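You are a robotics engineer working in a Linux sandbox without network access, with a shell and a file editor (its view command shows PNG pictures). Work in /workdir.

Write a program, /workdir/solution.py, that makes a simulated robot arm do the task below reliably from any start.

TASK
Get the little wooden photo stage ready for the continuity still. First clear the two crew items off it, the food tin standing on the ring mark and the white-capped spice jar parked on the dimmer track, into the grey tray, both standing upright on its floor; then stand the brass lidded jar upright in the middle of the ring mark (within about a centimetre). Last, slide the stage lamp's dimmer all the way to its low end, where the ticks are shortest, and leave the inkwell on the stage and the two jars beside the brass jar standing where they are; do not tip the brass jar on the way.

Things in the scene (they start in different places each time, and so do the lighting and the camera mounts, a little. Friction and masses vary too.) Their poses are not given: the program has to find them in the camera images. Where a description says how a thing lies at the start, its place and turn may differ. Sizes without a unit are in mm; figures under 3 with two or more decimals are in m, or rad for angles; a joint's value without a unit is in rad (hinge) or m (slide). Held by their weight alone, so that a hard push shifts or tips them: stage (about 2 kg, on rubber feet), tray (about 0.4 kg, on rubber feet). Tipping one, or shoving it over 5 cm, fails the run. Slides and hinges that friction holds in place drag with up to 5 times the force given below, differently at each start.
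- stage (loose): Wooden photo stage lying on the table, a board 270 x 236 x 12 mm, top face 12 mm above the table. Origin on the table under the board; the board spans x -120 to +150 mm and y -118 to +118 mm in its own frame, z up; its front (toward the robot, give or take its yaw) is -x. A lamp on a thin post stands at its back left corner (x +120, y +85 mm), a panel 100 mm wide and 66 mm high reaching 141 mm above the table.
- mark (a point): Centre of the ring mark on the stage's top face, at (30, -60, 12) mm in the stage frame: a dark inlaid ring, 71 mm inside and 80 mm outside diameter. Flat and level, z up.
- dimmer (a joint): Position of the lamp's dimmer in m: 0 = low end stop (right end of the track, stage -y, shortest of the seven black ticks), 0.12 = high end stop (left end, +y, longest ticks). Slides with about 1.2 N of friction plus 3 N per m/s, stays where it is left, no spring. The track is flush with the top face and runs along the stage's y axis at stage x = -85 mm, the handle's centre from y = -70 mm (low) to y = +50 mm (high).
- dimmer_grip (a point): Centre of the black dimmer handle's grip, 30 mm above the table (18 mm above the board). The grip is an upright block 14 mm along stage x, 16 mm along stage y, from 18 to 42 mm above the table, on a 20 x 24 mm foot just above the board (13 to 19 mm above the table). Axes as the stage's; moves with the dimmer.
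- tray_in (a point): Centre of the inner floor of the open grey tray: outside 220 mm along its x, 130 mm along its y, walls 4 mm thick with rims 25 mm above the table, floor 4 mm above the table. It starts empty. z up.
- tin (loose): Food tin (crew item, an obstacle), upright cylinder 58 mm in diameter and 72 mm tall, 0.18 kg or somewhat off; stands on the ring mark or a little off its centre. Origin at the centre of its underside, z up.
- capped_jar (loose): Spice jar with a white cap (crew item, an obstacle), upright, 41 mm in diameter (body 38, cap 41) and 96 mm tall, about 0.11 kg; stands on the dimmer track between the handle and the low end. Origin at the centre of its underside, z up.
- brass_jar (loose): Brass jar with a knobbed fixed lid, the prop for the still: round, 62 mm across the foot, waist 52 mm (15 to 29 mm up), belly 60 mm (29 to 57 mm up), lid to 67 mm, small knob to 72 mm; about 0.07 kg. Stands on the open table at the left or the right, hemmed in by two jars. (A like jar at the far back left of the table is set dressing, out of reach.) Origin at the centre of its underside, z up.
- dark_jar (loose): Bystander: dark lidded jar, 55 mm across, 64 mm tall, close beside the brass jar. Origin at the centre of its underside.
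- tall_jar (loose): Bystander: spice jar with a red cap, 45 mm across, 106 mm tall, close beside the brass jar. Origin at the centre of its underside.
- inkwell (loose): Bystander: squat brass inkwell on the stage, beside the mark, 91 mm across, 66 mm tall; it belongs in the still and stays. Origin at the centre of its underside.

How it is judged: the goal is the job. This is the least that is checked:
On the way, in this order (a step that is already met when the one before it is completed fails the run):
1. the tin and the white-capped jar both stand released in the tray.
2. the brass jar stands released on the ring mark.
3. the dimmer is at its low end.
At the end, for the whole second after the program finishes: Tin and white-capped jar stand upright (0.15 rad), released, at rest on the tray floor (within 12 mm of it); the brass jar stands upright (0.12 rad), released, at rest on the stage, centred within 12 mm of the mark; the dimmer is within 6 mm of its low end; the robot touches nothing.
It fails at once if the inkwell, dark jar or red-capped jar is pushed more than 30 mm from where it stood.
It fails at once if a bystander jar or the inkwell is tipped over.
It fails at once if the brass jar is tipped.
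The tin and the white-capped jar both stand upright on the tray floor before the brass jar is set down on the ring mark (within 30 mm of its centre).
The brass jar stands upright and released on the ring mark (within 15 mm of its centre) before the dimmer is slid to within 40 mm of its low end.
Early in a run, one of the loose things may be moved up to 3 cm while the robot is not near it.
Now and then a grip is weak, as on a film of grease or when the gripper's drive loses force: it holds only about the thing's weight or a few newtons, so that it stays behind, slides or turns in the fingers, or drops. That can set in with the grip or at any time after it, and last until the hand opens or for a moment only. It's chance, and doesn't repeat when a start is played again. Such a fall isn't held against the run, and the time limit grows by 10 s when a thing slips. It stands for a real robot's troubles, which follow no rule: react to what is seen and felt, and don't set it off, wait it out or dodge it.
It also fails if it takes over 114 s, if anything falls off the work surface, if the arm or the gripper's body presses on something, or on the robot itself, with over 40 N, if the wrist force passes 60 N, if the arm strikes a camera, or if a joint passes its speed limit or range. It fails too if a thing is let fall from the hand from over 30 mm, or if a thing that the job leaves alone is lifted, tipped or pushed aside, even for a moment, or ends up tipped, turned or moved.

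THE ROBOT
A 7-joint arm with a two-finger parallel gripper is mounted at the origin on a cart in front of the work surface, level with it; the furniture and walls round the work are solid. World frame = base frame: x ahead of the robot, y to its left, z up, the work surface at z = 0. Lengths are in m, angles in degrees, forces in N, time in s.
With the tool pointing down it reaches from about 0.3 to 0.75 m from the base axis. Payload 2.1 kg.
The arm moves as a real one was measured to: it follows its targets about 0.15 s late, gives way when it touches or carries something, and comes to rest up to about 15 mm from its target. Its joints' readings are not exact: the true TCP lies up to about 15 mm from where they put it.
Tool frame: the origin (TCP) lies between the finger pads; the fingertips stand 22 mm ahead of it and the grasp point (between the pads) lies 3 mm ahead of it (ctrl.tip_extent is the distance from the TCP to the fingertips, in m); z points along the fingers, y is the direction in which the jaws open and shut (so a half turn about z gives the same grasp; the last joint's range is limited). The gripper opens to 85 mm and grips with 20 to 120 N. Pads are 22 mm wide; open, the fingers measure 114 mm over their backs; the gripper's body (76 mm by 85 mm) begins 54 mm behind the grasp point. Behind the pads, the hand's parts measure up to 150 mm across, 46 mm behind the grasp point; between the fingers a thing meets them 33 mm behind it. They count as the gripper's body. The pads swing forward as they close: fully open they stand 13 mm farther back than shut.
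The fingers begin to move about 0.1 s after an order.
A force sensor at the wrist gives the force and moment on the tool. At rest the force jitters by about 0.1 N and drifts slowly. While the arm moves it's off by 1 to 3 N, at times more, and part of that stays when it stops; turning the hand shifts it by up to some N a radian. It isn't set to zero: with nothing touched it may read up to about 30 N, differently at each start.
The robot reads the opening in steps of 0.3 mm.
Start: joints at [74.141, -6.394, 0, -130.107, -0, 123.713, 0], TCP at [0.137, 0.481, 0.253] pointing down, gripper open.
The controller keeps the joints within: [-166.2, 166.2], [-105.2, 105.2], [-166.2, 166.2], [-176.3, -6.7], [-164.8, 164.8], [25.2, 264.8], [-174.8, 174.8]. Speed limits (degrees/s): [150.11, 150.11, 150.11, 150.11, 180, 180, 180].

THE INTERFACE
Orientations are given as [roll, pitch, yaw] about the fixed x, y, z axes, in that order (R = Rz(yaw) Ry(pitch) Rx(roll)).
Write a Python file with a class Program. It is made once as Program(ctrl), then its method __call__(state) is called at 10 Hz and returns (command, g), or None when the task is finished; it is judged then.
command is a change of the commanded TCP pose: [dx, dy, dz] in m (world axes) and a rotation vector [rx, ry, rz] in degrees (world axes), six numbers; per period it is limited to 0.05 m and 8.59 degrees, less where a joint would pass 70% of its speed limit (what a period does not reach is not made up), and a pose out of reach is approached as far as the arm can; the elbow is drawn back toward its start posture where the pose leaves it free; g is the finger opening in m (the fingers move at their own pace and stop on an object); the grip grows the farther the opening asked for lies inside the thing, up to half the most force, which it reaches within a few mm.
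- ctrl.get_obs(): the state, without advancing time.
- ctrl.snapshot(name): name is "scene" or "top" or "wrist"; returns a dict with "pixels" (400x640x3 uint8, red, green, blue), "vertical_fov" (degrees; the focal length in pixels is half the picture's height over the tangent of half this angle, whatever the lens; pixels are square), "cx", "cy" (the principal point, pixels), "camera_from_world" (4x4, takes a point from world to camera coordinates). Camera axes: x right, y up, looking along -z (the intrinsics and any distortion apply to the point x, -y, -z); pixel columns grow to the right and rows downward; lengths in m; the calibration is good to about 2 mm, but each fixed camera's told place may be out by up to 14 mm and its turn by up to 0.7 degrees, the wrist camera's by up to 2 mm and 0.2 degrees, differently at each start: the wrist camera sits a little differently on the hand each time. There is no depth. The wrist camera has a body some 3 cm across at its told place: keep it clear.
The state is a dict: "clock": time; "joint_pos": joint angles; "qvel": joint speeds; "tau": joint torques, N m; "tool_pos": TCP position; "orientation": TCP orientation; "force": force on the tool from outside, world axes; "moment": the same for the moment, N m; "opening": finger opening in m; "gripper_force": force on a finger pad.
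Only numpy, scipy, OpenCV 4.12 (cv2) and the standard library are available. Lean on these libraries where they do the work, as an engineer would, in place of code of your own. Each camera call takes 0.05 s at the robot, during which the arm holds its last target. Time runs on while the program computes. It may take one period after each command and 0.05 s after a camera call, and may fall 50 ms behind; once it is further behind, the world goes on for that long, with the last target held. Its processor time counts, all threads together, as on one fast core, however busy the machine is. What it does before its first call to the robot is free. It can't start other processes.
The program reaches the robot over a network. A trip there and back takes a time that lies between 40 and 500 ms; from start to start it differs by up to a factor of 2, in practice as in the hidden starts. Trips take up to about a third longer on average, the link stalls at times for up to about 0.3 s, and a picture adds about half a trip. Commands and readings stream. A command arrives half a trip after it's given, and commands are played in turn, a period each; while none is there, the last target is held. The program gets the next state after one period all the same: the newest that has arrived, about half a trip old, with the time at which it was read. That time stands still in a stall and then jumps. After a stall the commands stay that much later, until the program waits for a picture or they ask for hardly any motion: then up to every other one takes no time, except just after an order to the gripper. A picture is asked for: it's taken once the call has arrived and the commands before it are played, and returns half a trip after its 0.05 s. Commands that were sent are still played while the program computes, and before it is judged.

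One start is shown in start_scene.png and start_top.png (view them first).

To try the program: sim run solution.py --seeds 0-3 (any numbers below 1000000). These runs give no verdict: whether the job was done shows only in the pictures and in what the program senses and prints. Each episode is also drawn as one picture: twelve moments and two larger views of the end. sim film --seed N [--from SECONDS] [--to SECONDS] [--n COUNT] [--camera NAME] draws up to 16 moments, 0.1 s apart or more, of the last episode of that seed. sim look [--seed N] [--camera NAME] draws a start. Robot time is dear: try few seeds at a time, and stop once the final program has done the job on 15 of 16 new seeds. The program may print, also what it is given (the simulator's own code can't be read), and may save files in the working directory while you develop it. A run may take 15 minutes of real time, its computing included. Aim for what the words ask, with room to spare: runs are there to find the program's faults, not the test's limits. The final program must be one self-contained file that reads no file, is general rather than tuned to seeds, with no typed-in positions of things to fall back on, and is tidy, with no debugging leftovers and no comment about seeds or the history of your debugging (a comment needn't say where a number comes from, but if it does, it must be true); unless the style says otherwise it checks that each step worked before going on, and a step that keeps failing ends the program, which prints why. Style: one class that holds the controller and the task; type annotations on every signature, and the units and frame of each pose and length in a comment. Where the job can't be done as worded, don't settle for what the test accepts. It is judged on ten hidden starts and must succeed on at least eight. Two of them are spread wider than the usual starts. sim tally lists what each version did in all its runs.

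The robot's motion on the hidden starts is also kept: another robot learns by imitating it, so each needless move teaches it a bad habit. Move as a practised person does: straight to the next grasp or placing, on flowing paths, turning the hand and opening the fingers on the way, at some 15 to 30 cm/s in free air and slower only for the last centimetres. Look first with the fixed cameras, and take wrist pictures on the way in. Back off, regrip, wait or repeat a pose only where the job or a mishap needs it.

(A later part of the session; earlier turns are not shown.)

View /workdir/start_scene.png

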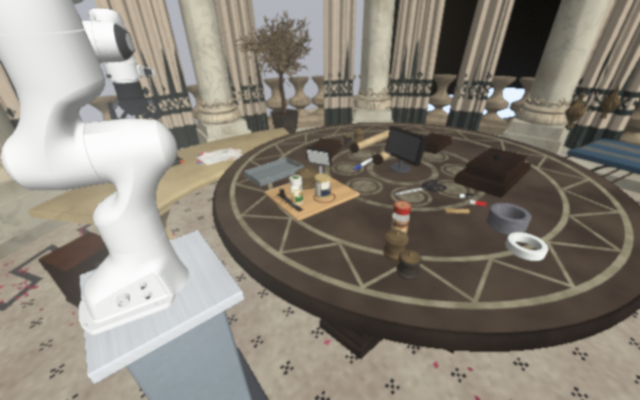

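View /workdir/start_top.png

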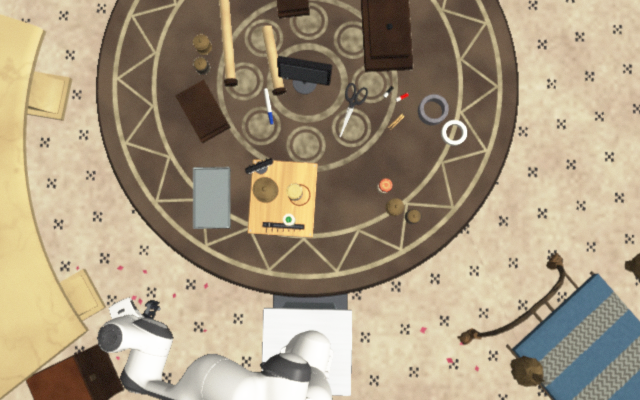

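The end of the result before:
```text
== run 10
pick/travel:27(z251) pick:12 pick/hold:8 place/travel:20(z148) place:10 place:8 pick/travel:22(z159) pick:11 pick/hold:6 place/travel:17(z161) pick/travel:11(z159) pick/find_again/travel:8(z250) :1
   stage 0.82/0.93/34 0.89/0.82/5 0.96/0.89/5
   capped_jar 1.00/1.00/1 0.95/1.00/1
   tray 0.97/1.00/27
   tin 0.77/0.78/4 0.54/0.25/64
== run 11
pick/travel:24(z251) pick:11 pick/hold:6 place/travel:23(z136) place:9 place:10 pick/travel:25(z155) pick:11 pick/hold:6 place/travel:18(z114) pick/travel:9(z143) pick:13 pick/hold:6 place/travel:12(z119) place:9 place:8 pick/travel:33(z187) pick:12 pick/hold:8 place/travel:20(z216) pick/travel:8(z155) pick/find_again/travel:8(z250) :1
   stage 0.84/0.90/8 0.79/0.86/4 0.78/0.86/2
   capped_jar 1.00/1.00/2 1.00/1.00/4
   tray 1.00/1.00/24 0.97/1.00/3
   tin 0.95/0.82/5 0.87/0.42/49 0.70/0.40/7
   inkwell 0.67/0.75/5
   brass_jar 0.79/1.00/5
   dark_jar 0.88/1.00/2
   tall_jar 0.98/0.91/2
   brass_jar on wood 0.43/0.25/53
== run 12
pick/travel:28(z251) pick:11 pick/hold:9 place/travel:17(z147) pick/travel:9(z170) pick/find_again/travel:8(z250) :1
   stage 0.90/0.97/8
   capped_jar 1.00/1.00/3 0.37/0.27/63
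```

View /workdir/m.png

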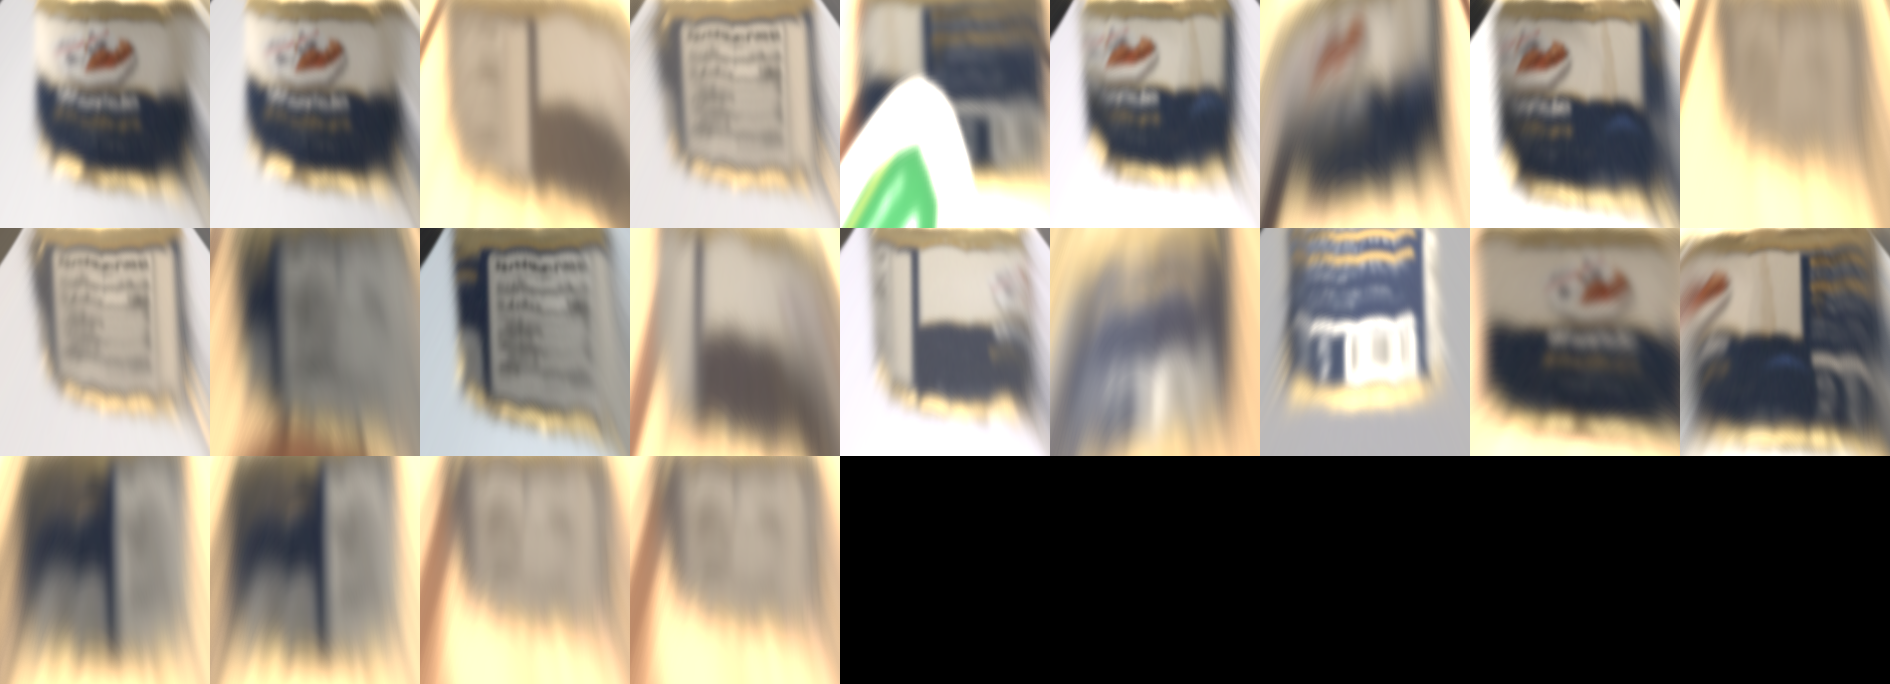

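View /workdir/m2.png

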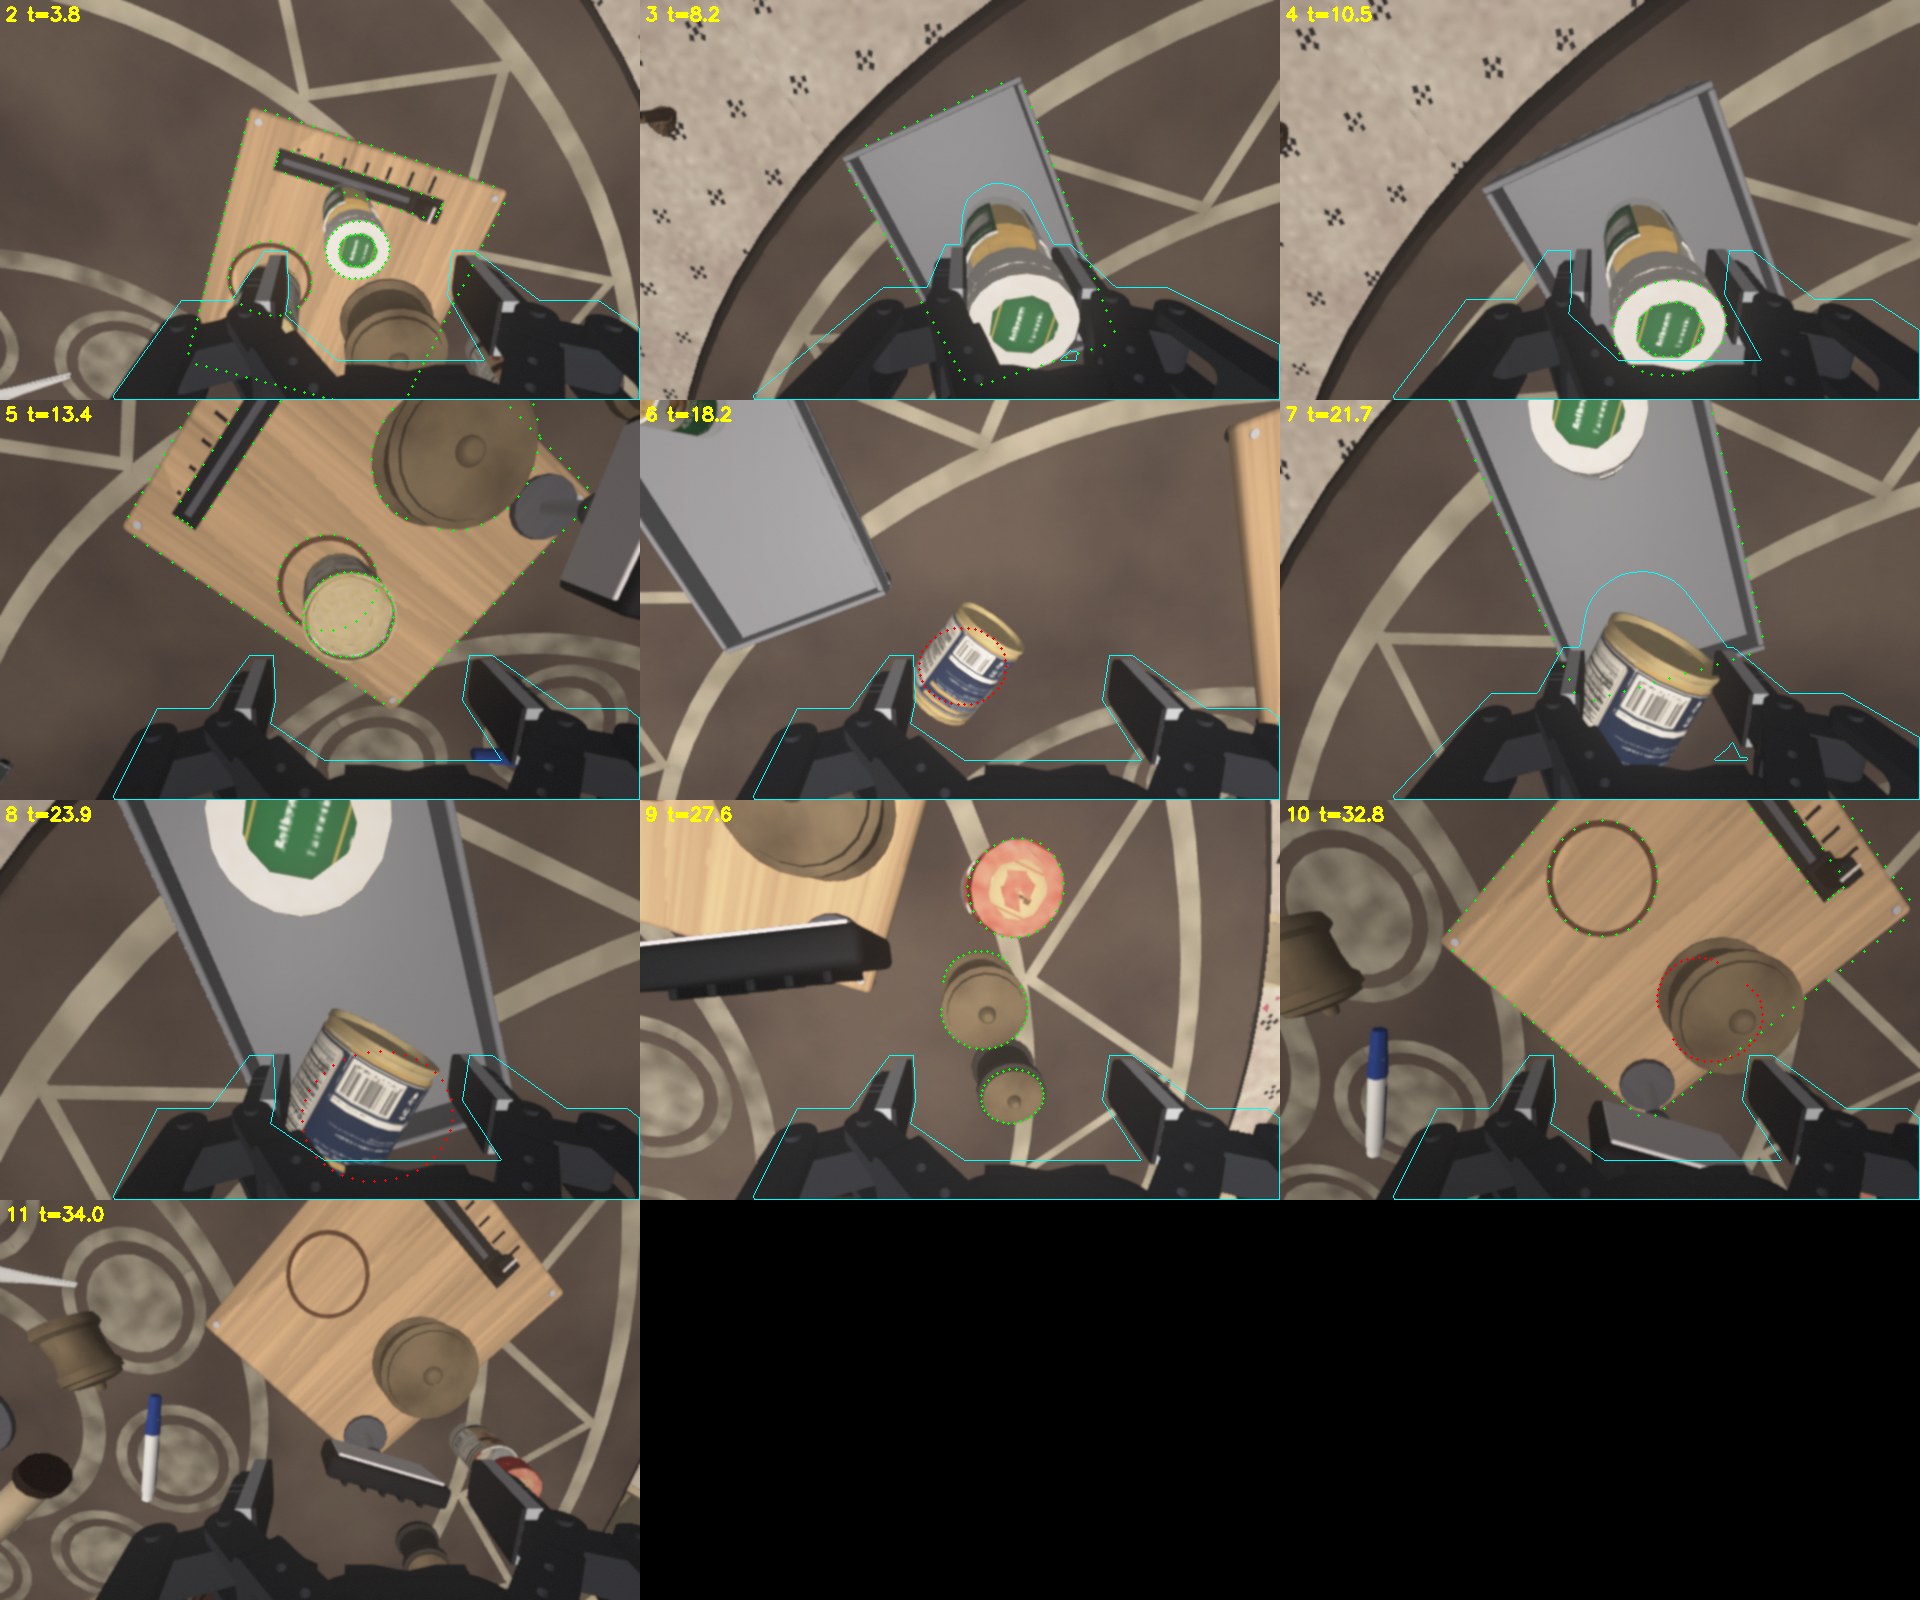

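```bash
cd /workdir && cat -n solution.py | sed -n 1,480p
```

```bash
cd /workdir && cat -n solution.py | sed -n 480,1000p
```

```bash
cd /workdir && ls; cat devtail.py droptail.py ed.py show.py summ.py; sim tally
```

```text
     1	"""Photo stage: clear two crew items into the tray, centre the brass jar on the mark, dim the lamp.
     2	
     3	Lengths are in m, angles in rad, forces in N and times in s unless noted. "World" is the robot's
     4	base frame as its joint readings give it, so a thing measured by the wrist camera is right relative
     5	to the hand even where the readings are off. A thing's pose is [x, y, z, yaw] of its origin in the
     6	world; a hand pose is [x, y, z, yaw] of the TCP in the world, with the tool pointing down.
     7	"""
     8	from collections import deque
     9	from typing import Any, Callable, Generator, Optional, Sequence
    10	
    11	import cv2
    12	import numpy as np
    13	from scipy.ndimage import gaussian_filter1d, uniform_filter1d
    14	from scipy.optimize import least_squares
    15	from scipy.spatial.transform import Rotation
    16	
    17	Array = np.ndarray
    18	View = dict[str, Any]  # a picture with its calibration, see make_view
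    19	Command = tuple[list[float], float]  # TCP change (m and degrees, world axes), finger opening (m)
    20	Motion = Generator[Command, None, Any]
    21	
    22	PERIOD = 0.1  # s
    23	
    24	# Round things: radius and height (m).
    25	SIZE = {"capped_jar": (0.020, 0.096), "tin": (0.029, 0.072), "brass_jar": (0.030, 0.072),
    26	        "dark_jar": (0.0275, 0.064), "tall_jar": (0.0225, 0.106), "inkwell": (0.0455, 0.066)}
    27	# Height of the TCP above a thing's underside when it is gripped (m).
    28	GRIP_HEIGHT = {"capped_jar": 0.077, "tin": 0.053, "brass_jar": 0.049}
    29	
    30	# Stage frame (m).
    31	STAGE_BOARD = (-0.120, 0.150, -0.118, 0.118)  # x from, x to, y from, y to
    32	STAGE_TOP = 0.012
    33	MARK = np.array([0.030, -0.060, STAGE_TOP])
    34	TRACK_X, DIMMER_LOW_Y, DIMMER_TRAVEL = -0.085, -0.070, 0.120
    35	HANDLE_TOP, HANDLE_HALF = 0.042, 0.008
    36	LAMP_POINTS = np.array([0.113, 0.081, 0.141]) + np.outer(range(-2, 3), [-0.0084, 0.0181, 0.0])
    37	LAMP_RADIUS = 0.018  # of the upright cylinders under LAMP_POINTS that enclose the panel
    38	
    39	# Tray frame (m).
    40	TRAY_OUTSIDE = (-0.110, 0.110, -0.065, 0.065)  # x from, x to, y from, y to
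    41	TRAY_FLOOR, TRAY_RIM = 0.004, 0.025
    42	TRAY_SLOT_X = 0.050
    43	
    44	# Hand (m).
    45	MAX_OPENING = 0.085
    46	TIP = 0.022  # TCP to the shut fingertips
    47	FINGER_THICKNESS = 0.0145
    48	SQUEEZE = 0.016  # how far inside a thing the fingers are ordered
    49	TURN_RADIUS = 0.18  # path length that one radian of hand turn counts as
    50	
    51	CRUISE_SPEED, APPROACH_SPEED, CREEP_SPEED = 0.28, 0.16, 0.022  # m/s
    52	TRAVEL_MARGIN, APPROACH_MARGIN = 0.025, 0.008  # room left round obstacles (m)
    53	TOUCH_FORCE, CRASH_FORCE = 3.0, 20.0  # N
    54	EASY_REACH = 0.72  # from the base axis (m)
    55	ATTEMPTS = 6
    56	
    57	# Colour contrasts, as weights on log RGB; they do not depend on brightness or colour cast.
    58	WARM = np.array([1.0, 0.0, -1.0])
    59	LIGHT = np.array([1.0, 1.0, 1.0]) / 3
    60	GREEN = np.array([-1.0, 2.0, -1.0])
    61	RED = np.array([2.0, -1.0, -1.0])
    62	DARK_LEVEL = 10.0  # grey levels added to a picture to keep the noise in dark areas small
    63	
    64	
    65	# ---------------------------------------------------------------------------------------- geometry
    66	
    67	def to_world(pose: Array, points: Array) -> Array:
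    68	    """Points (..., 3; m) given in the frame of `pose`, in the world."""
    69	    c, s = np.cos(pose[3]), np.sin(pose[3])
    70	    return points @ np.array([[c, s, 0.0], [-s, c, 0.0], [0.0, 0.0, 1.0]]) + pose[:3]
    71	
    72	
    73	def to_local(pose: Array, points: Array) -> Array:
    74	    """World points (..., 3; m) in the frame of `pose`."""
    75	    return to_world(np.array([0.0, 0.0, 0.0, -pose[3]]), points - pose[:3])
    76	
    77	
    78	def wrap(angle: Any, period: float = 2 * np.pi) -> Any:
    79	    """The angle (rad) brought within half a period of zero."""
    80	    return (angle + period / 2) % period - period / 2
    81	
    82	
    83	def wide_for(name: str) -> float:
    84	    """Finger opening (m) with which to come down over a thing, or to let go of it."""
    85	    return min(MAX_OPENING, 2 * SIZE[name][0] + 0.034)
    86	
    87	
    88	def upper_hull(s: Array, z: Array) -> list[int]:
    89	    """Indices of the taut line over the heights z (m) at the increasing path parameters s."""
    90	    hull = [0]
    91	    while hull[-1] < len(s) - 1:
    92	        i = hull[-1]
    93	        slopes = (z[i + 1:] - z[i]) / (s[i + 1:] - s[i])
    94	        hull.append(i + 1 + int(np.flatnonzero(slopes >= slopes.max() - 1e-9)[-1]))
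    95	    return hull
    96	
    97	
    98	def time_path(corners: list[Array], speed: float, end_speed: float) -> Array:
    99	    """Hand poses, one a period, along `corners` with the bends rounded; speeds in m/s."""
   100	    corners = np.array(corners)
   101	    lengths = np.linalg.norm(np.diff(corners, axis=0) * [1, 1, 1, TURN_RADIUS], axis=1)
   102	    knots = np.concatenate([[0.0], np.cumsum(lengths + 1e-9)])
   103	    substeps, done = 5, [0.0]
   104	    while done[-1] < knots[-1]:
   105	        limit = min(speed, 0.08 + 6.0 * done[-1], end_speed + 4.5 * (knots[-1] - done[-1]))
   106	        done.append(done[-1] + limit * PERIOD / substeps)
   107	    window = 3 * substeps
   108	    done = np.pad(done, (window // 2, window // 2 + substeps - 1), mode="edge")
   109	    poses = np.column_stack([np.interp(done, knots, column) for column in corners.T])
   110	    return uniform_filter1d(poses, window, axis=0, mode="nearest")[substeps::substeps]
   111	
   112	
   113	# ------------------------------------------------------------------------------------------ vision
   114	# An outline is a table of edge points in a thing's own frame. Its columns: position (3; m),
   115	# outward normal (3), two sets of colour weights (3 + 3) of which one should give a step of 1 or
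   116	# more from outside to inside, and the side from which the point is part of the outline.
   117	ALWAYS, FACING, AVERTED = 0, 1, -1
   118	
   119	
   120	def circle(radius: float, z: float, count: int = 32) -> Array:
   121	    """Points and normals of a level circle round a thing's axis (m, thing frame)."""
   122	    angles = np.linspace(0, 2 * np.pi, count, endpoint=False)
   123	    normals = np.column_stack([np.cos(angles), np.sin(angles), np.zeros(count)])
   124	    return np.column_stack([normals * radius + [0, 0, z], normals])
   125	
   126	
   127	def rectangle(box: tuple, z: float) -> Array:
   128	    """Points and normals of a level rectangle (x from, x to, y from, y to; m, thing frame)."""
   129	    x0, x1, y0, y1 = box
   130	    corners = np.array([[x0, y0, z], [x1, y0, z], [x1, y1, z], [x0, y1, z]])
   131	    rows = []
   132	    for a, b in zip(corners, np.roll(corners, -1, axis=0)):
   133	        length = np.linalg.norm(b - a)
   134	        normal = np.cross(b - a, [0, 0, 1]) / length
   135	        for t in np.linspace(0, 1, max(4, int(length / 0.011)) + 2)[1:-1]:
   136	            rows.append([*(a + t * (b - a)), *normal])
   137	    return np.array(rows)
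   138	
   139	
   140	def edge(points: Array, weights: Array, other: Optional[Array] = None, side: int = ALWAYS) -> Array:
   141	    """Outline rows from points with normals (m, thing frame) and their colour weights."""
   142	    columns = [*weights, *(weights if other is None else other), side]
   143	    return np.column_stack([points, np.tile(columns, (len(points), 1))])
   144	
   145	
   146	def make_outlines() -> dict[str, Array]:
   147	    """Outlines of all things (m, each in its own frame)."""
   148	    track = (TRACK_X - 0.010, TRACK_X + 0.010, -0.086, 0.066)
   149	    warm, cold, dark = WARM / 0.15, -WARM / 0.10, -LIGHT / 0.3
   150	    brass_on_wood = [edge(circle(0.030, 0.055, 40), dark, warm, AVERTED),
   151	                     edge(circle(0.031, 0.001, 40), dark, side=FACING)]
   152	    parts = {
   153	        "stage": [edge(rectangle(STAGE_BOARD, STAGE_TOP), warm, side=AVERTED),
   154	                  edge(rectangle(STAGE_BOARD, 0.002), warm, side=FACING),
   155	                  edge(rectangle(track, STAGE_TOP), dark / 2),
   156	                  edge(circle(0.040, 0.0, 24) + [*MARK, 0, 0, 0], dark)],
   157	        "tray": [edge(rectangle(TRAY_OUTSIDE, TRAY_RIM), cold, side=AVERTED),
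   158	                 edge(rectangle(TRAY_OUTSIDE, 0.001), cold, side=FACING)],
   159	        "capped_jar": [edge(circle(0.0197, 0.096), np.array([0.0, 0.0, 1.0]) / 0.25),
   160	                       edge(circle(0.0112, 0.096, 24), GREEN / 0.4)],
   161	        "tin": [edge(circle(0.0271, 0.072, 40),
   162	                     (0.5 * LIGHT - RED) / 0.18, (0.5 * LIGHT + WARM) / 0.25)],
   163	        "brass_jar": [edge(circle(0.030, 0.055, 40), warm, side=AVERTED),
   164	                      edge(circle(0.031, 0.001, 40), warm, side=FACING)],
   165	        "brass_jar on wood": brass_on_wood,
   166	        "brass_jar close": [*brass_on_wood, edge(circle(0.0303, 0.053, 40), -2 * dark, side=FACING),
   167	                            edge(circle(0.0063, 0.0625, 20), 2 * dark, side=FACING)],
   168	        "dark_jar": [edge(circle(0.0238, 0.056), warm)],
   169	        "tall_jar": [edge(circle(0.0225, 0.106), RED / 0.4, side=AVERTED),
   170	                     edge(circle(0.0225, 0.088), RED / 0.4, side=FACING)],
   171	        "inkwell": [edge(circle(0.045, 0.050), dark, side=AVERTED),
   172	                    edge(circle(0.045, 0.001), dark, side=FACING)],
   173	    }
   174	    return {name: np.vstack(rows) for name, rows in parts.items()}
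   175	
   176	
   177	OUTLINES = make_outlines()
   178	
   179	
   180	def make_view(shot: dict) -> View:
   181	    """A snapshot prepared for measuring. "free" is 1 where nothing of the robot's is in the way."""
   182	    colour = cv2.GaussianBlur(shot["pixels"].astype(np.float32) + DARK_LEVEL, (3, 3), 0.7)
   183	    rows, columns = colour.shape[:2]
   184	    focal = rows / 2 / np.tan(np.radians(shot["vertical_fov"]) / 2)
   185	    intrinsics = np.array([[focal, 0, -shot["cx"]], [0, -focal, -shot["cy"]], [0, 0, -1]])
   186	    camera_from_world = np.asarray(shot["camera_from_world"])
   187	    return {"colour": colour, "log": cv2.log(colour), "focal": focal,
   188	            "free": np.ones((rows, columns), np.uint8),
   189	            "projection": intrinsics @ camera_from_world[:3],
   190	            "eye": np.linalg.inv(camera_from_world)[:3, 3]}
   191	
   192	
   193	def project(view: View, points: Array) -> Array:
   194	    """Pixels (column, row) of world points (..., 3; m)."""
   195	    pixels = cv2.perspectiveTransform(np.asarray(points, np.float32).reshape(-1, 1, 3),
   196	                                      view["projection"])
   197	    return pixels.reshape(*points.shape[:-1], 2)
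   198	
   199	
   200	def sample(view: View, layer: str, points: Array) -> Array:
   201	    """A layer of the view at world points (rows, columns, 3; m); zero outside the picture."""
   202	    return cv2.remap(view[layer], project(view, points), None, cv2.INTER_LINEAR)
   203	
   204	
   205	def hide(view: View, points: Array) -> None:
   206	    """Mark the convex body spanned by world points (n, 3; m) as being in the way."""
   207	    hull = cv2.convexHull(np.clip(project(view, points), -4000, 4000).astype(np.int32))
   208	    cv2.fillConvexPoly(view["free"], hull, 0)
   209	
   210	
   211	def level_grid(centre: Array, half_x: float, half_y: float, step: float) -> Array:
   212	    """Level grid of world points (rows along x, columns along y, 3) round `centre`; all in m."""
   213	    x, y = np.meshgrid(np.arange(-half_x, half_x + step / 2, step),
   214	                       np.arange(-half_y, half_y + step / 2, step), indexing="ij")
   215	    return np.stack([x, y, np.zeros_like(x)], axis=-1) + centre[:3]
   216	
   217	
   218	def shown_part(view: View, outline: Array, pose: Array) -> Array:
   219	    """The rows of an outline that bound the thing at `pose` as this camera sees it."""
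   220	    facing = np.sum((to_local(pose, view["eye"]) - outline[:, :3]) * outline[:, 3:6], axis=1)
   221	    return outline[outline[:, -1] * facing >= 0]
   222	
   223	
   224	def pixel_size(view: View, pose: Array) -> float:
   225	    """Width of a pixel (m) at the thing's distance."""
   226	    return float(np.linalg.norm(view["eye"] - pose[:3]) / view["focal"])
   227	
   228	
   229	def match(view: View, outline: Array, pose: Array, shifts: Array, reach: float) -> Array:
   230	    """How well (up to 1) the outline fits at `pose` moved by each of `shifts` (n, 3; m, world).
   231	
   232	    Colours are compared `reach` (m) to either side of the edge, and again farther out, so that
   233	    thin lines do not pass for edges. Hidden points count neither way while half are in sight.
   234	    """
   235	    part = shown_part(view, outline, pose)
   236	    inside, outside, beyond = (
   237	        (to_world(pose, part[:, :3] + part[:, 3:6] * k * reach).astype(np.float32).ravel()
   238	         + np.tile(shifts.astype(np.float32), len(part))).reshape(len(shifts), -1, 3)
   239	        for k in (-0.8, 1.0, 2.2))
   240	    inner, near, far = (sample(view, "log", points) for points in (inside, outside, beyond))
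   241	    weights = part[:, 6:12].reshape(-1, 2, 3).transpose(0, 2, 1).astype(np.float32)
   242	    steps = np.minimum((inner - near).swapaxes(0, 1) @ weights, (inner - far).swapaxes(0, 1) @ weights)
   243	    free = sample(view, "free", inside) * sample(view, "free", beyond)
   244	    steps = np.clip(np.maximum(steps[..., 0], steps[..., 1]).T, -0.3, 1.0) * free
   245	    return steps.sum(axis=1) / np.maximum(free.sum(axis=1), len(part) / 2)
   246	
   247	
   248	def search(view: View, outline: Array, guess: Array, radius: float,
   249	           taken: Sequence[Array] = ()) -> tuple[Array, float]:
   250	    """Best pose of an outline within `radius` (m) of `guess`, and how well it fits there.
   251	
   252	    Places too near the poses in `taken` (world) for another round thing are passed over.
   253	    """
   254	    step = max(0.0035, 0.8 * pixel_size(view, guess))
   255	    shifts = level_grid(np.zeros(3), radius, radius, step).reshape(-1, 3)
   256	    shifts = shifts[np.linalg.norm(shifts, axis=1) <= radius + step]
   257	    for other in taken:
   258	        shifts = shifts[np.linalg.norm(shifts[:, :2] + guess[:2] - other[:2], axis=1) > 0.04]
   259	    thinned = outline[::1 + len(outline) // 100]
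   260	    scores = match(view, thinned, guess, shifts, max(step, 1.3 * pixel_size(view, guess)))
   261	    best = int(np.argmax(scores - 1.5 * np.linalg.norm(shifts, axis=1) * (radius < 0.1)))
   262	    return guess + [*shifts[best], 0.0], float(scores[best])
   263	
   264	
   265	def refine(view: View, outline: Array, guess: Array, slack: Array) -> tuple[Array, float]:
   266	    """Pose that lays an outline on the picture's edges, and the share of its points that agree.
   267	
   268	    `slack` is how far the pose may well be from `guess` (m, m, m, rad; world), and then how far
   269	    the thing may seem to slope along x and y (rad). The pose holds at the view's "focus".
   270	    """
   271	    part, pixel, eye = shown_part(view, outline, guess), pixel_size(view, guess), view["eye"]
   272	    focus = view.get("focus", guess)[:2]
   273	    change, agreeing = np.zeros(6), 0.0
   274	
   275	    def unpack(change: Array, points: Array) -> tuple[Array, Array]:
   276	        """The pose after `change` (in slacks), and thing-frame points in the world (m)."""
   277	        pose = guess + (change * slack)[:4]
   278	        placed = to_world(pose, points)
   279	        placed[..., 2] += (placed[..., :2] - focus) @ (change * slack)[4:]
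   280	        return pose, placed
   281	
   282	    for span in (0.012 if len(part) > 50 else 0.007, 0.005, 0.003):
   283	        offsets = np.linspace(-1, 1, 41) * max(span, 2.5 * pixel)
   284	        spacing = offsets[1] - offsets[0]
   285	        lines = unpack(change, part[:, None, :3] + part[:, None, 3:6] * offsets[:, None])[1]
   286	        free = sample(view, "free", lines).all(axis=1)
   287	        colours = sample(view, "colour", lines) + 1.0
   288	        weights = part[:, 6:12].reshape(-1, 2, 3).transpose(0, 2, 1)
   289	        levels = colours / colours.mean(axis=1, keepdims=True) @ weights
   290	        drop = -gaussian_filter1d(levels, 0.6 * pixel / spacing, 1, 1, mode="nearest").min(axis=2)
   291	        peak = drop.argmax(axis=1)
   292	        clear = free & (drop.max(axis=1) * pixel / spacing > 0.12) & (abs(peak - 20) < 19)
   293	        if clear.sum() < 8:
   294	            return guess, 0.0
   295	        rays, rows = lines[clear, peak[clear]] - eye, part[clear]
   296	        noise = max(0.0005, 0.4 * pixel) + span / 12
   297	
   298	        def misfit(change: Array) -> Array:
   299	            """Softened distances of the edges from the outline (in noises), then the change."""
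   300	            pose, placed = unpack(change, rows[:, :3])
   301	            hits = to_local(pose, eye + rays * (placed[:, 2:] - eye[2]) / rays[:, 2:])
   302	            errors = np.sum((hits - rows[:, :3]) * rows[:, 3:6], axis=1) / noise
   303	            return np.concatenate([errors / (1 + errors ** 2) ** 0.35, change])
   304	
   305	        fit = least_squares(misfit, change, method="lm", ftol=1e-4)
   306	        change = fit.x
   307	        agreeing = np.sum(np.abs(fit.fun[:-6]) < 1.0) / max(free.sum(), len(part) / 3)
   308	    return guess + (change * slack)[:4], float(agreeing)
   309	
   310	
   311	def find_rectangle(masks: list[Array], grid: Array, box: tuple) -> Optional[Array]:
   312	    """World pose of the blob in any of `masks`, drawn over `grid`, that is most like `box` (m)."""
   313	    step = grid[1, 0, 0] - grid[0, 0, 0]
   314	    size = np.array([box[1] - box[0], box[3] - box[2]])
   315	    best, least = None, 0.07
   316	    for mask in masks:
   317	        mask = cv2.morphologyEx(mask.astype(np.uint8), cv2.MORPH_OPEN, np.ones((3, 3), np.uint8))
   318	        for contour in cv2.findContours(mask, cv2.RETR_EXTERNAL, cv2.CHAIN_APPROX_SIMPLE)[0]:
   319	            if cv2.contourArea(contour) * step ** 2 < size.prod() / 2:
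   320	                continue
   321	            corners = cv2.boxPoints(cv2.minAreaRect(contour))[:, ::-1] * step + grid[0, 0, :2]
   322	            long, short = sorted(np.diff(corners[:3], axis=0), key=np.linalg.norm, reverse=True)
   323	            sides = np.linalg.norm([long, short], axis=1)
   324	            filled = np.count_nonzero(cv2.drawContours(0 * mask, [contour], 0, 1, -1) & mask)
   325	            error = np.abs(sides - size).sum() + 0.15 * abs(1 - filled * step ** 2 / sides.prod())
   326	            if error < least:
   327	                best = np.array([*corners.mean(axis=0), 0, wrap(np.arctan2(long[1], long[0]), np.pi)])
   328	                best[:3] = to_world(best, -np.array([box[0] + box[1], box[2] + box[3], 0.0]) / 2)
   329	                least = error
   330	    return best
   331	
   332	
   333	def survey_furniture(view: View) -> dict[str, Array]:
   334	    """World poses of the stage and the tray in an overhead view."""
   335	    grid = level_grid(np.array([0.57, 0.0, STAGE_TOP]), 0.38, 0.72, 0.003)
   336	    log = cv2.GaussianBlur(sample(view, "log", grid), (0, 0), 1.0)
   337	    warmth, light = log @ WARM, log @ LIGHT
   338	    table = np.linalg.norm(grid[..., :2] - [0.6, 0.0], axis=-1) < 0.35
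   339	    warmth, light = warmth - np.median(warmth[table]), light - np.median(light[table])
   340	    poses = {}
   341	    for name, box, masks in (
   342	            ("stage", STAGE_BOARD, [(warmth > t) & (light > 0.3) for t in (0.15, 0.25)]),
   343	            ("tray", TRAY_OUTSIDE, [warmth < -t for t in (0.09, 0.13, 0.18, 0.24)])):
   344	        guess = find_rectangle(masks, grid, box)
   345	        if guess is None:
   346	            raise RuntimeError(f"the {name} is not in the overhead picture")
   347	        poses[name] = refine(view, OUTLINES[name], guess, np.array([0.01, 0.01, 0, 0.05, 0, 0]))[0]
   348	    return poses
   349	
   350	
   351	def survey_round(view: View, name: str, guess: Array, radius: float,
   352	                 taken: Sequence[Array] = ()) -> Array:
   353	    """World pose of a round thing within `radius` (m) of `guess` in an overhead view."""
   354	    pose, score = search(view, OUTLINES[name], guess, radius, taken)
   355	    if score < 0.35:
   356	        raise RuntimeError(f"the {name} is not in the overhead picture")
   357	    return pose
   358	
   359	
   360	def survey_stage(view: View, stage: Array) -> dict[str, Array]:
   361	    """World poses of the three things on the stage in an overhead view."""
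   362	    centre = np.array([(STAGE_BOARD[0] + STAGE_BOARD[1]) / 2, 0.0, STAGE_TOP])
   363	    middle = np.array([*to_world(stage, centre), 0.0])
   364	    capped = survey_round(view, "capped_jar", middle, 0.16)
   365	    inkwell = survey_round(view, "inkwell", middle, 0.12, [capped])
   366	    # From overhead the tin's lid has no clear edge: it is a patch as light as the wood but less red.
   367	    grid = to_world(stage, level_grid(centre + [0, 0, SIZE["tin"][1]], 0.135, 0.118, 0.003))
   368	    log = sample(view, "log", grid)
   369	    redness, light = log @ RED, log @ LIGHT
   370	    lid = np.clip(np.median(redness) - redness, 0, 0.3) * (light > np.median(light) - 0.25)
   371	    lid[np.linalg.norm(grid[..., :2] - capped[:2], axis=-1) < 0.028] = 0.0
   372	    disc = cv2.getStructuringElement(cv2.MORPH_ELLIPSE, (17, 17)).astype(float)
   373	    lid = cv2.filter2D(lid, -1, disc / disc.sum(), borderType=cv2.BORDER_CONSTANT)
   374	    spot = grid[np.unravel_index(np.argmax(lid), lid.shape)]
   375	    return {"capped_jar": capped, "inkwell": inkwell, "tin": np.array([*spot[:2], middle[2], 0.0])}
   376	
   377	
   378	def survey_jars(view: View, stage: Array) -> dict[str, Array]:
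   379	    """World poses of the red-capped jar, the brass jar next to it and the dark jar beyond."""
   380	    view = dict(view, free=view["free"].copy())
   381	    hide(view, to_world(stage, rectangle(STAGE_BOARD, STAGE_TOP)[:, :3]))
   382	    grid = level_grid(np.array([0.45, 0.0, SIZE["tall_jar"][1]]), 0.30, 0.72, 0.004)
   383	    redness = cv2.blur(sample(view, "log", grid) @ (RED - WARM + 0.3 * LIGHT), (9, 9))
   384	    redness[np.linalg.norm(grid[..., :2], axis=-1) > 0.82] = 0.0
   385	    spot = grid[np.unravel_index(np.argmax(redness), redness.shape)]
   386	    tall = survey_round(view, "tall_jar", np.array([*spot[:2], 0.0, 0.0]), 0.012)
   387	    brass = survey_round(view, "brass_jar", tall, 0.125, [tall])
   388	    dark = survey_round(view, "dark_jar", brass, 0.12, [tall, brass])
   389	    return {"tall_jar": tall, "brass_jar": brass, "dark_jar": dark}
   390	
   391	
   392	def read_dimmer(view: View, stage: Array) -> Optional[float]:
   393	    """Dimmer position (m from the low end) from the white stripe on the handle, if in sight."""
   394	    step = 0.0005
   395	    centre = np.array([TRACK_X, DIMMER_LOW_Y + DIMMER_TRAVEL / 2, HANDLE_TOP])
   396	    strip = level_grid(centre, 0.003, DIMMER_TRAVEL / 2 + 0.012, step)
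   397	    points = to_world(stage, strip)
   398	    colour = sample(view, "log", points).mean(axis=0)
   399	    free = sample(view, "free", points).all(axis=0)
   400	    gap = round(0.005 / step)
   401	    flanks = np.maximum(np.roll(colour @ LIGHT, gap), np.roll(colour @ LIGHT, -gap))
   402	    stripe = (colour[:, 2] - flanks) * (free & np.roll(free, gap) & np.roll(free, -gap))
   403	    stripe = gaussian_filter1d(stripe, 2.0)[gap:-gap]
   404	    if stripe.max() < 0.5:
   405	        return None
   406	    return float(strip[0, gap + np.argmax(stripe), 1] - DIMMER_LOW_Y)
   407	
   408	
   409	# -------------------------------------------------------------------------------------------- task
   410	
   411	class Program:
   412	    """The controller and the task. The task is a generator that yields one command a period."""
   413	
   414	    def __init__(self, ctrl: Any) -> None:
   415	        self.ctrl = ctrl
   416	        self.script = self.run()
   417	        self.state: dict = {}
   418	        self.target = np.zeros(4)  # hand pose the arm should have
   419	        self.sent = np.zeros(4)  # hand pose last commanded: the target plus the trim
   420	        self.trim = np.zeros(4)  # offset (m, m, m, rad; world) that makes up for the arm's sag
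   421	        self.trail: deque = deque()  # (target, trim) of the periods that the readings lag behind
   422	        self.forces: deque = deque(maxlen=5)  # latest force readings (N, world axes)
   423	        self.lag = 0.4  # s from a command to the reading that shows it
   424	        self.opening = MAX_OPENING  # finger opening ordered (m)
   425	        self.tool_from_camera = np.eye(4)  # wrist camera mount (m)
   426	        self.poses: dict[str, Array] = {}  # world poses of the things
   427	        self.aligned = False  # whether the overhead findings are yet shifted to agree with the wrist
   428	        self.dimmer = DIMMER_TRAVEL  # m from the low end; only measured values are acted on
   429	        self.held: Optional[str] = None
   430	        self.held_at = np.zeros(3)  # underside of the held thing, in the hand pose's frame (m)
   431	        self.held_width = 0.0  # m
   432	        self.picked_from = np.zeros(4)  # world pose at which the thing being moved first stood
   433	
   434	    def __call__(self, state: dict) -> Optional[Command]:
   435	        self.state = state
   436	        self.forces.append(np.array(state["force"]))
   437	        try:
   438	            return next(self.script, None)
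   439	        except RuntimeError as error:
   440	            print(f"Stopped at {state['clock']:.1f} s: {error}.")
   441	            return None
   442	
   443	    def run(self) -> Motion:
   444	        """The whole job."""
   445	        self.start()
   446	        for name in ("capped_jar", "tin"):
   447	            yield from self.transfer(name, "tray")
   448	        yield from self.transfer("brass_jar", "stage")
   449	        yield from self.dim_lamp()
   450	        print(f"Done at {self.state['clock']:.1f} s.")
   451	
   452	    def start(self) -> None:
   453	        """Find everything from overhead, and note the link's delay and the wrist camera's mount."""
   454	        self.target = self.measured()
   455	        self.sent = self.target.copy()
   456	        tool = np.eye(4)
   457	        tool[:3, :3] = Rotation.from_euler("xyz", self.state["orientation"], True).as_matrix()
   458	        tool[:3, 3] = self.state["tool_pos"]
   459	        self.tool_from_camera = np.linalg.inv(self.ctrl.snapshot("wrist")["camera_from_world"] @ tool)
   460	        before = self.ctrl.get_obs()["clock"]
   461	        view = make_view(self.ctrl.snapshot("top"))
   462	        self.lag = 0.25 + float(np.clip((self.ctrl.get_obs()["clock"] - before) / 1.5, 0.1, 0.6))
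   463	        self.trail = deque([(self.target, self.trim)], maxlen=round(self.lag / PERIOD) + 1)
   464	        self.poses = survey_furniture(view)
   465	        self.poses.update(survey_stage(view, self.poses["stage"]))
   466	        self.poses.update(survey_jars(view, self.poses["stage"]))
   467	
   468	    # ------------------------------------------------------------------------------------- moving
   469	
   470	    def measured(self) -> Array:
   471	        """The hand pose as last read."""
   472	        yaw = np.radians(self.state["orientation"][2])
   473	        return np.array([*self.state["tool_pos"], self.target[3] + wrap(yaw - self.target[3])])
   474	
   475	    def force(self, readings: int = 1) -> Array:
   476	        """Median of the latest readings of the force on the tool (N, world axes; not zeroed)."""
   477	        return np.median(list(self.forces)[-readings:], axis=0)
   478	
   479	    def level_error(self) -> Array:
   480	        """From the hand as last read to its target (m, world x and y)."""
```

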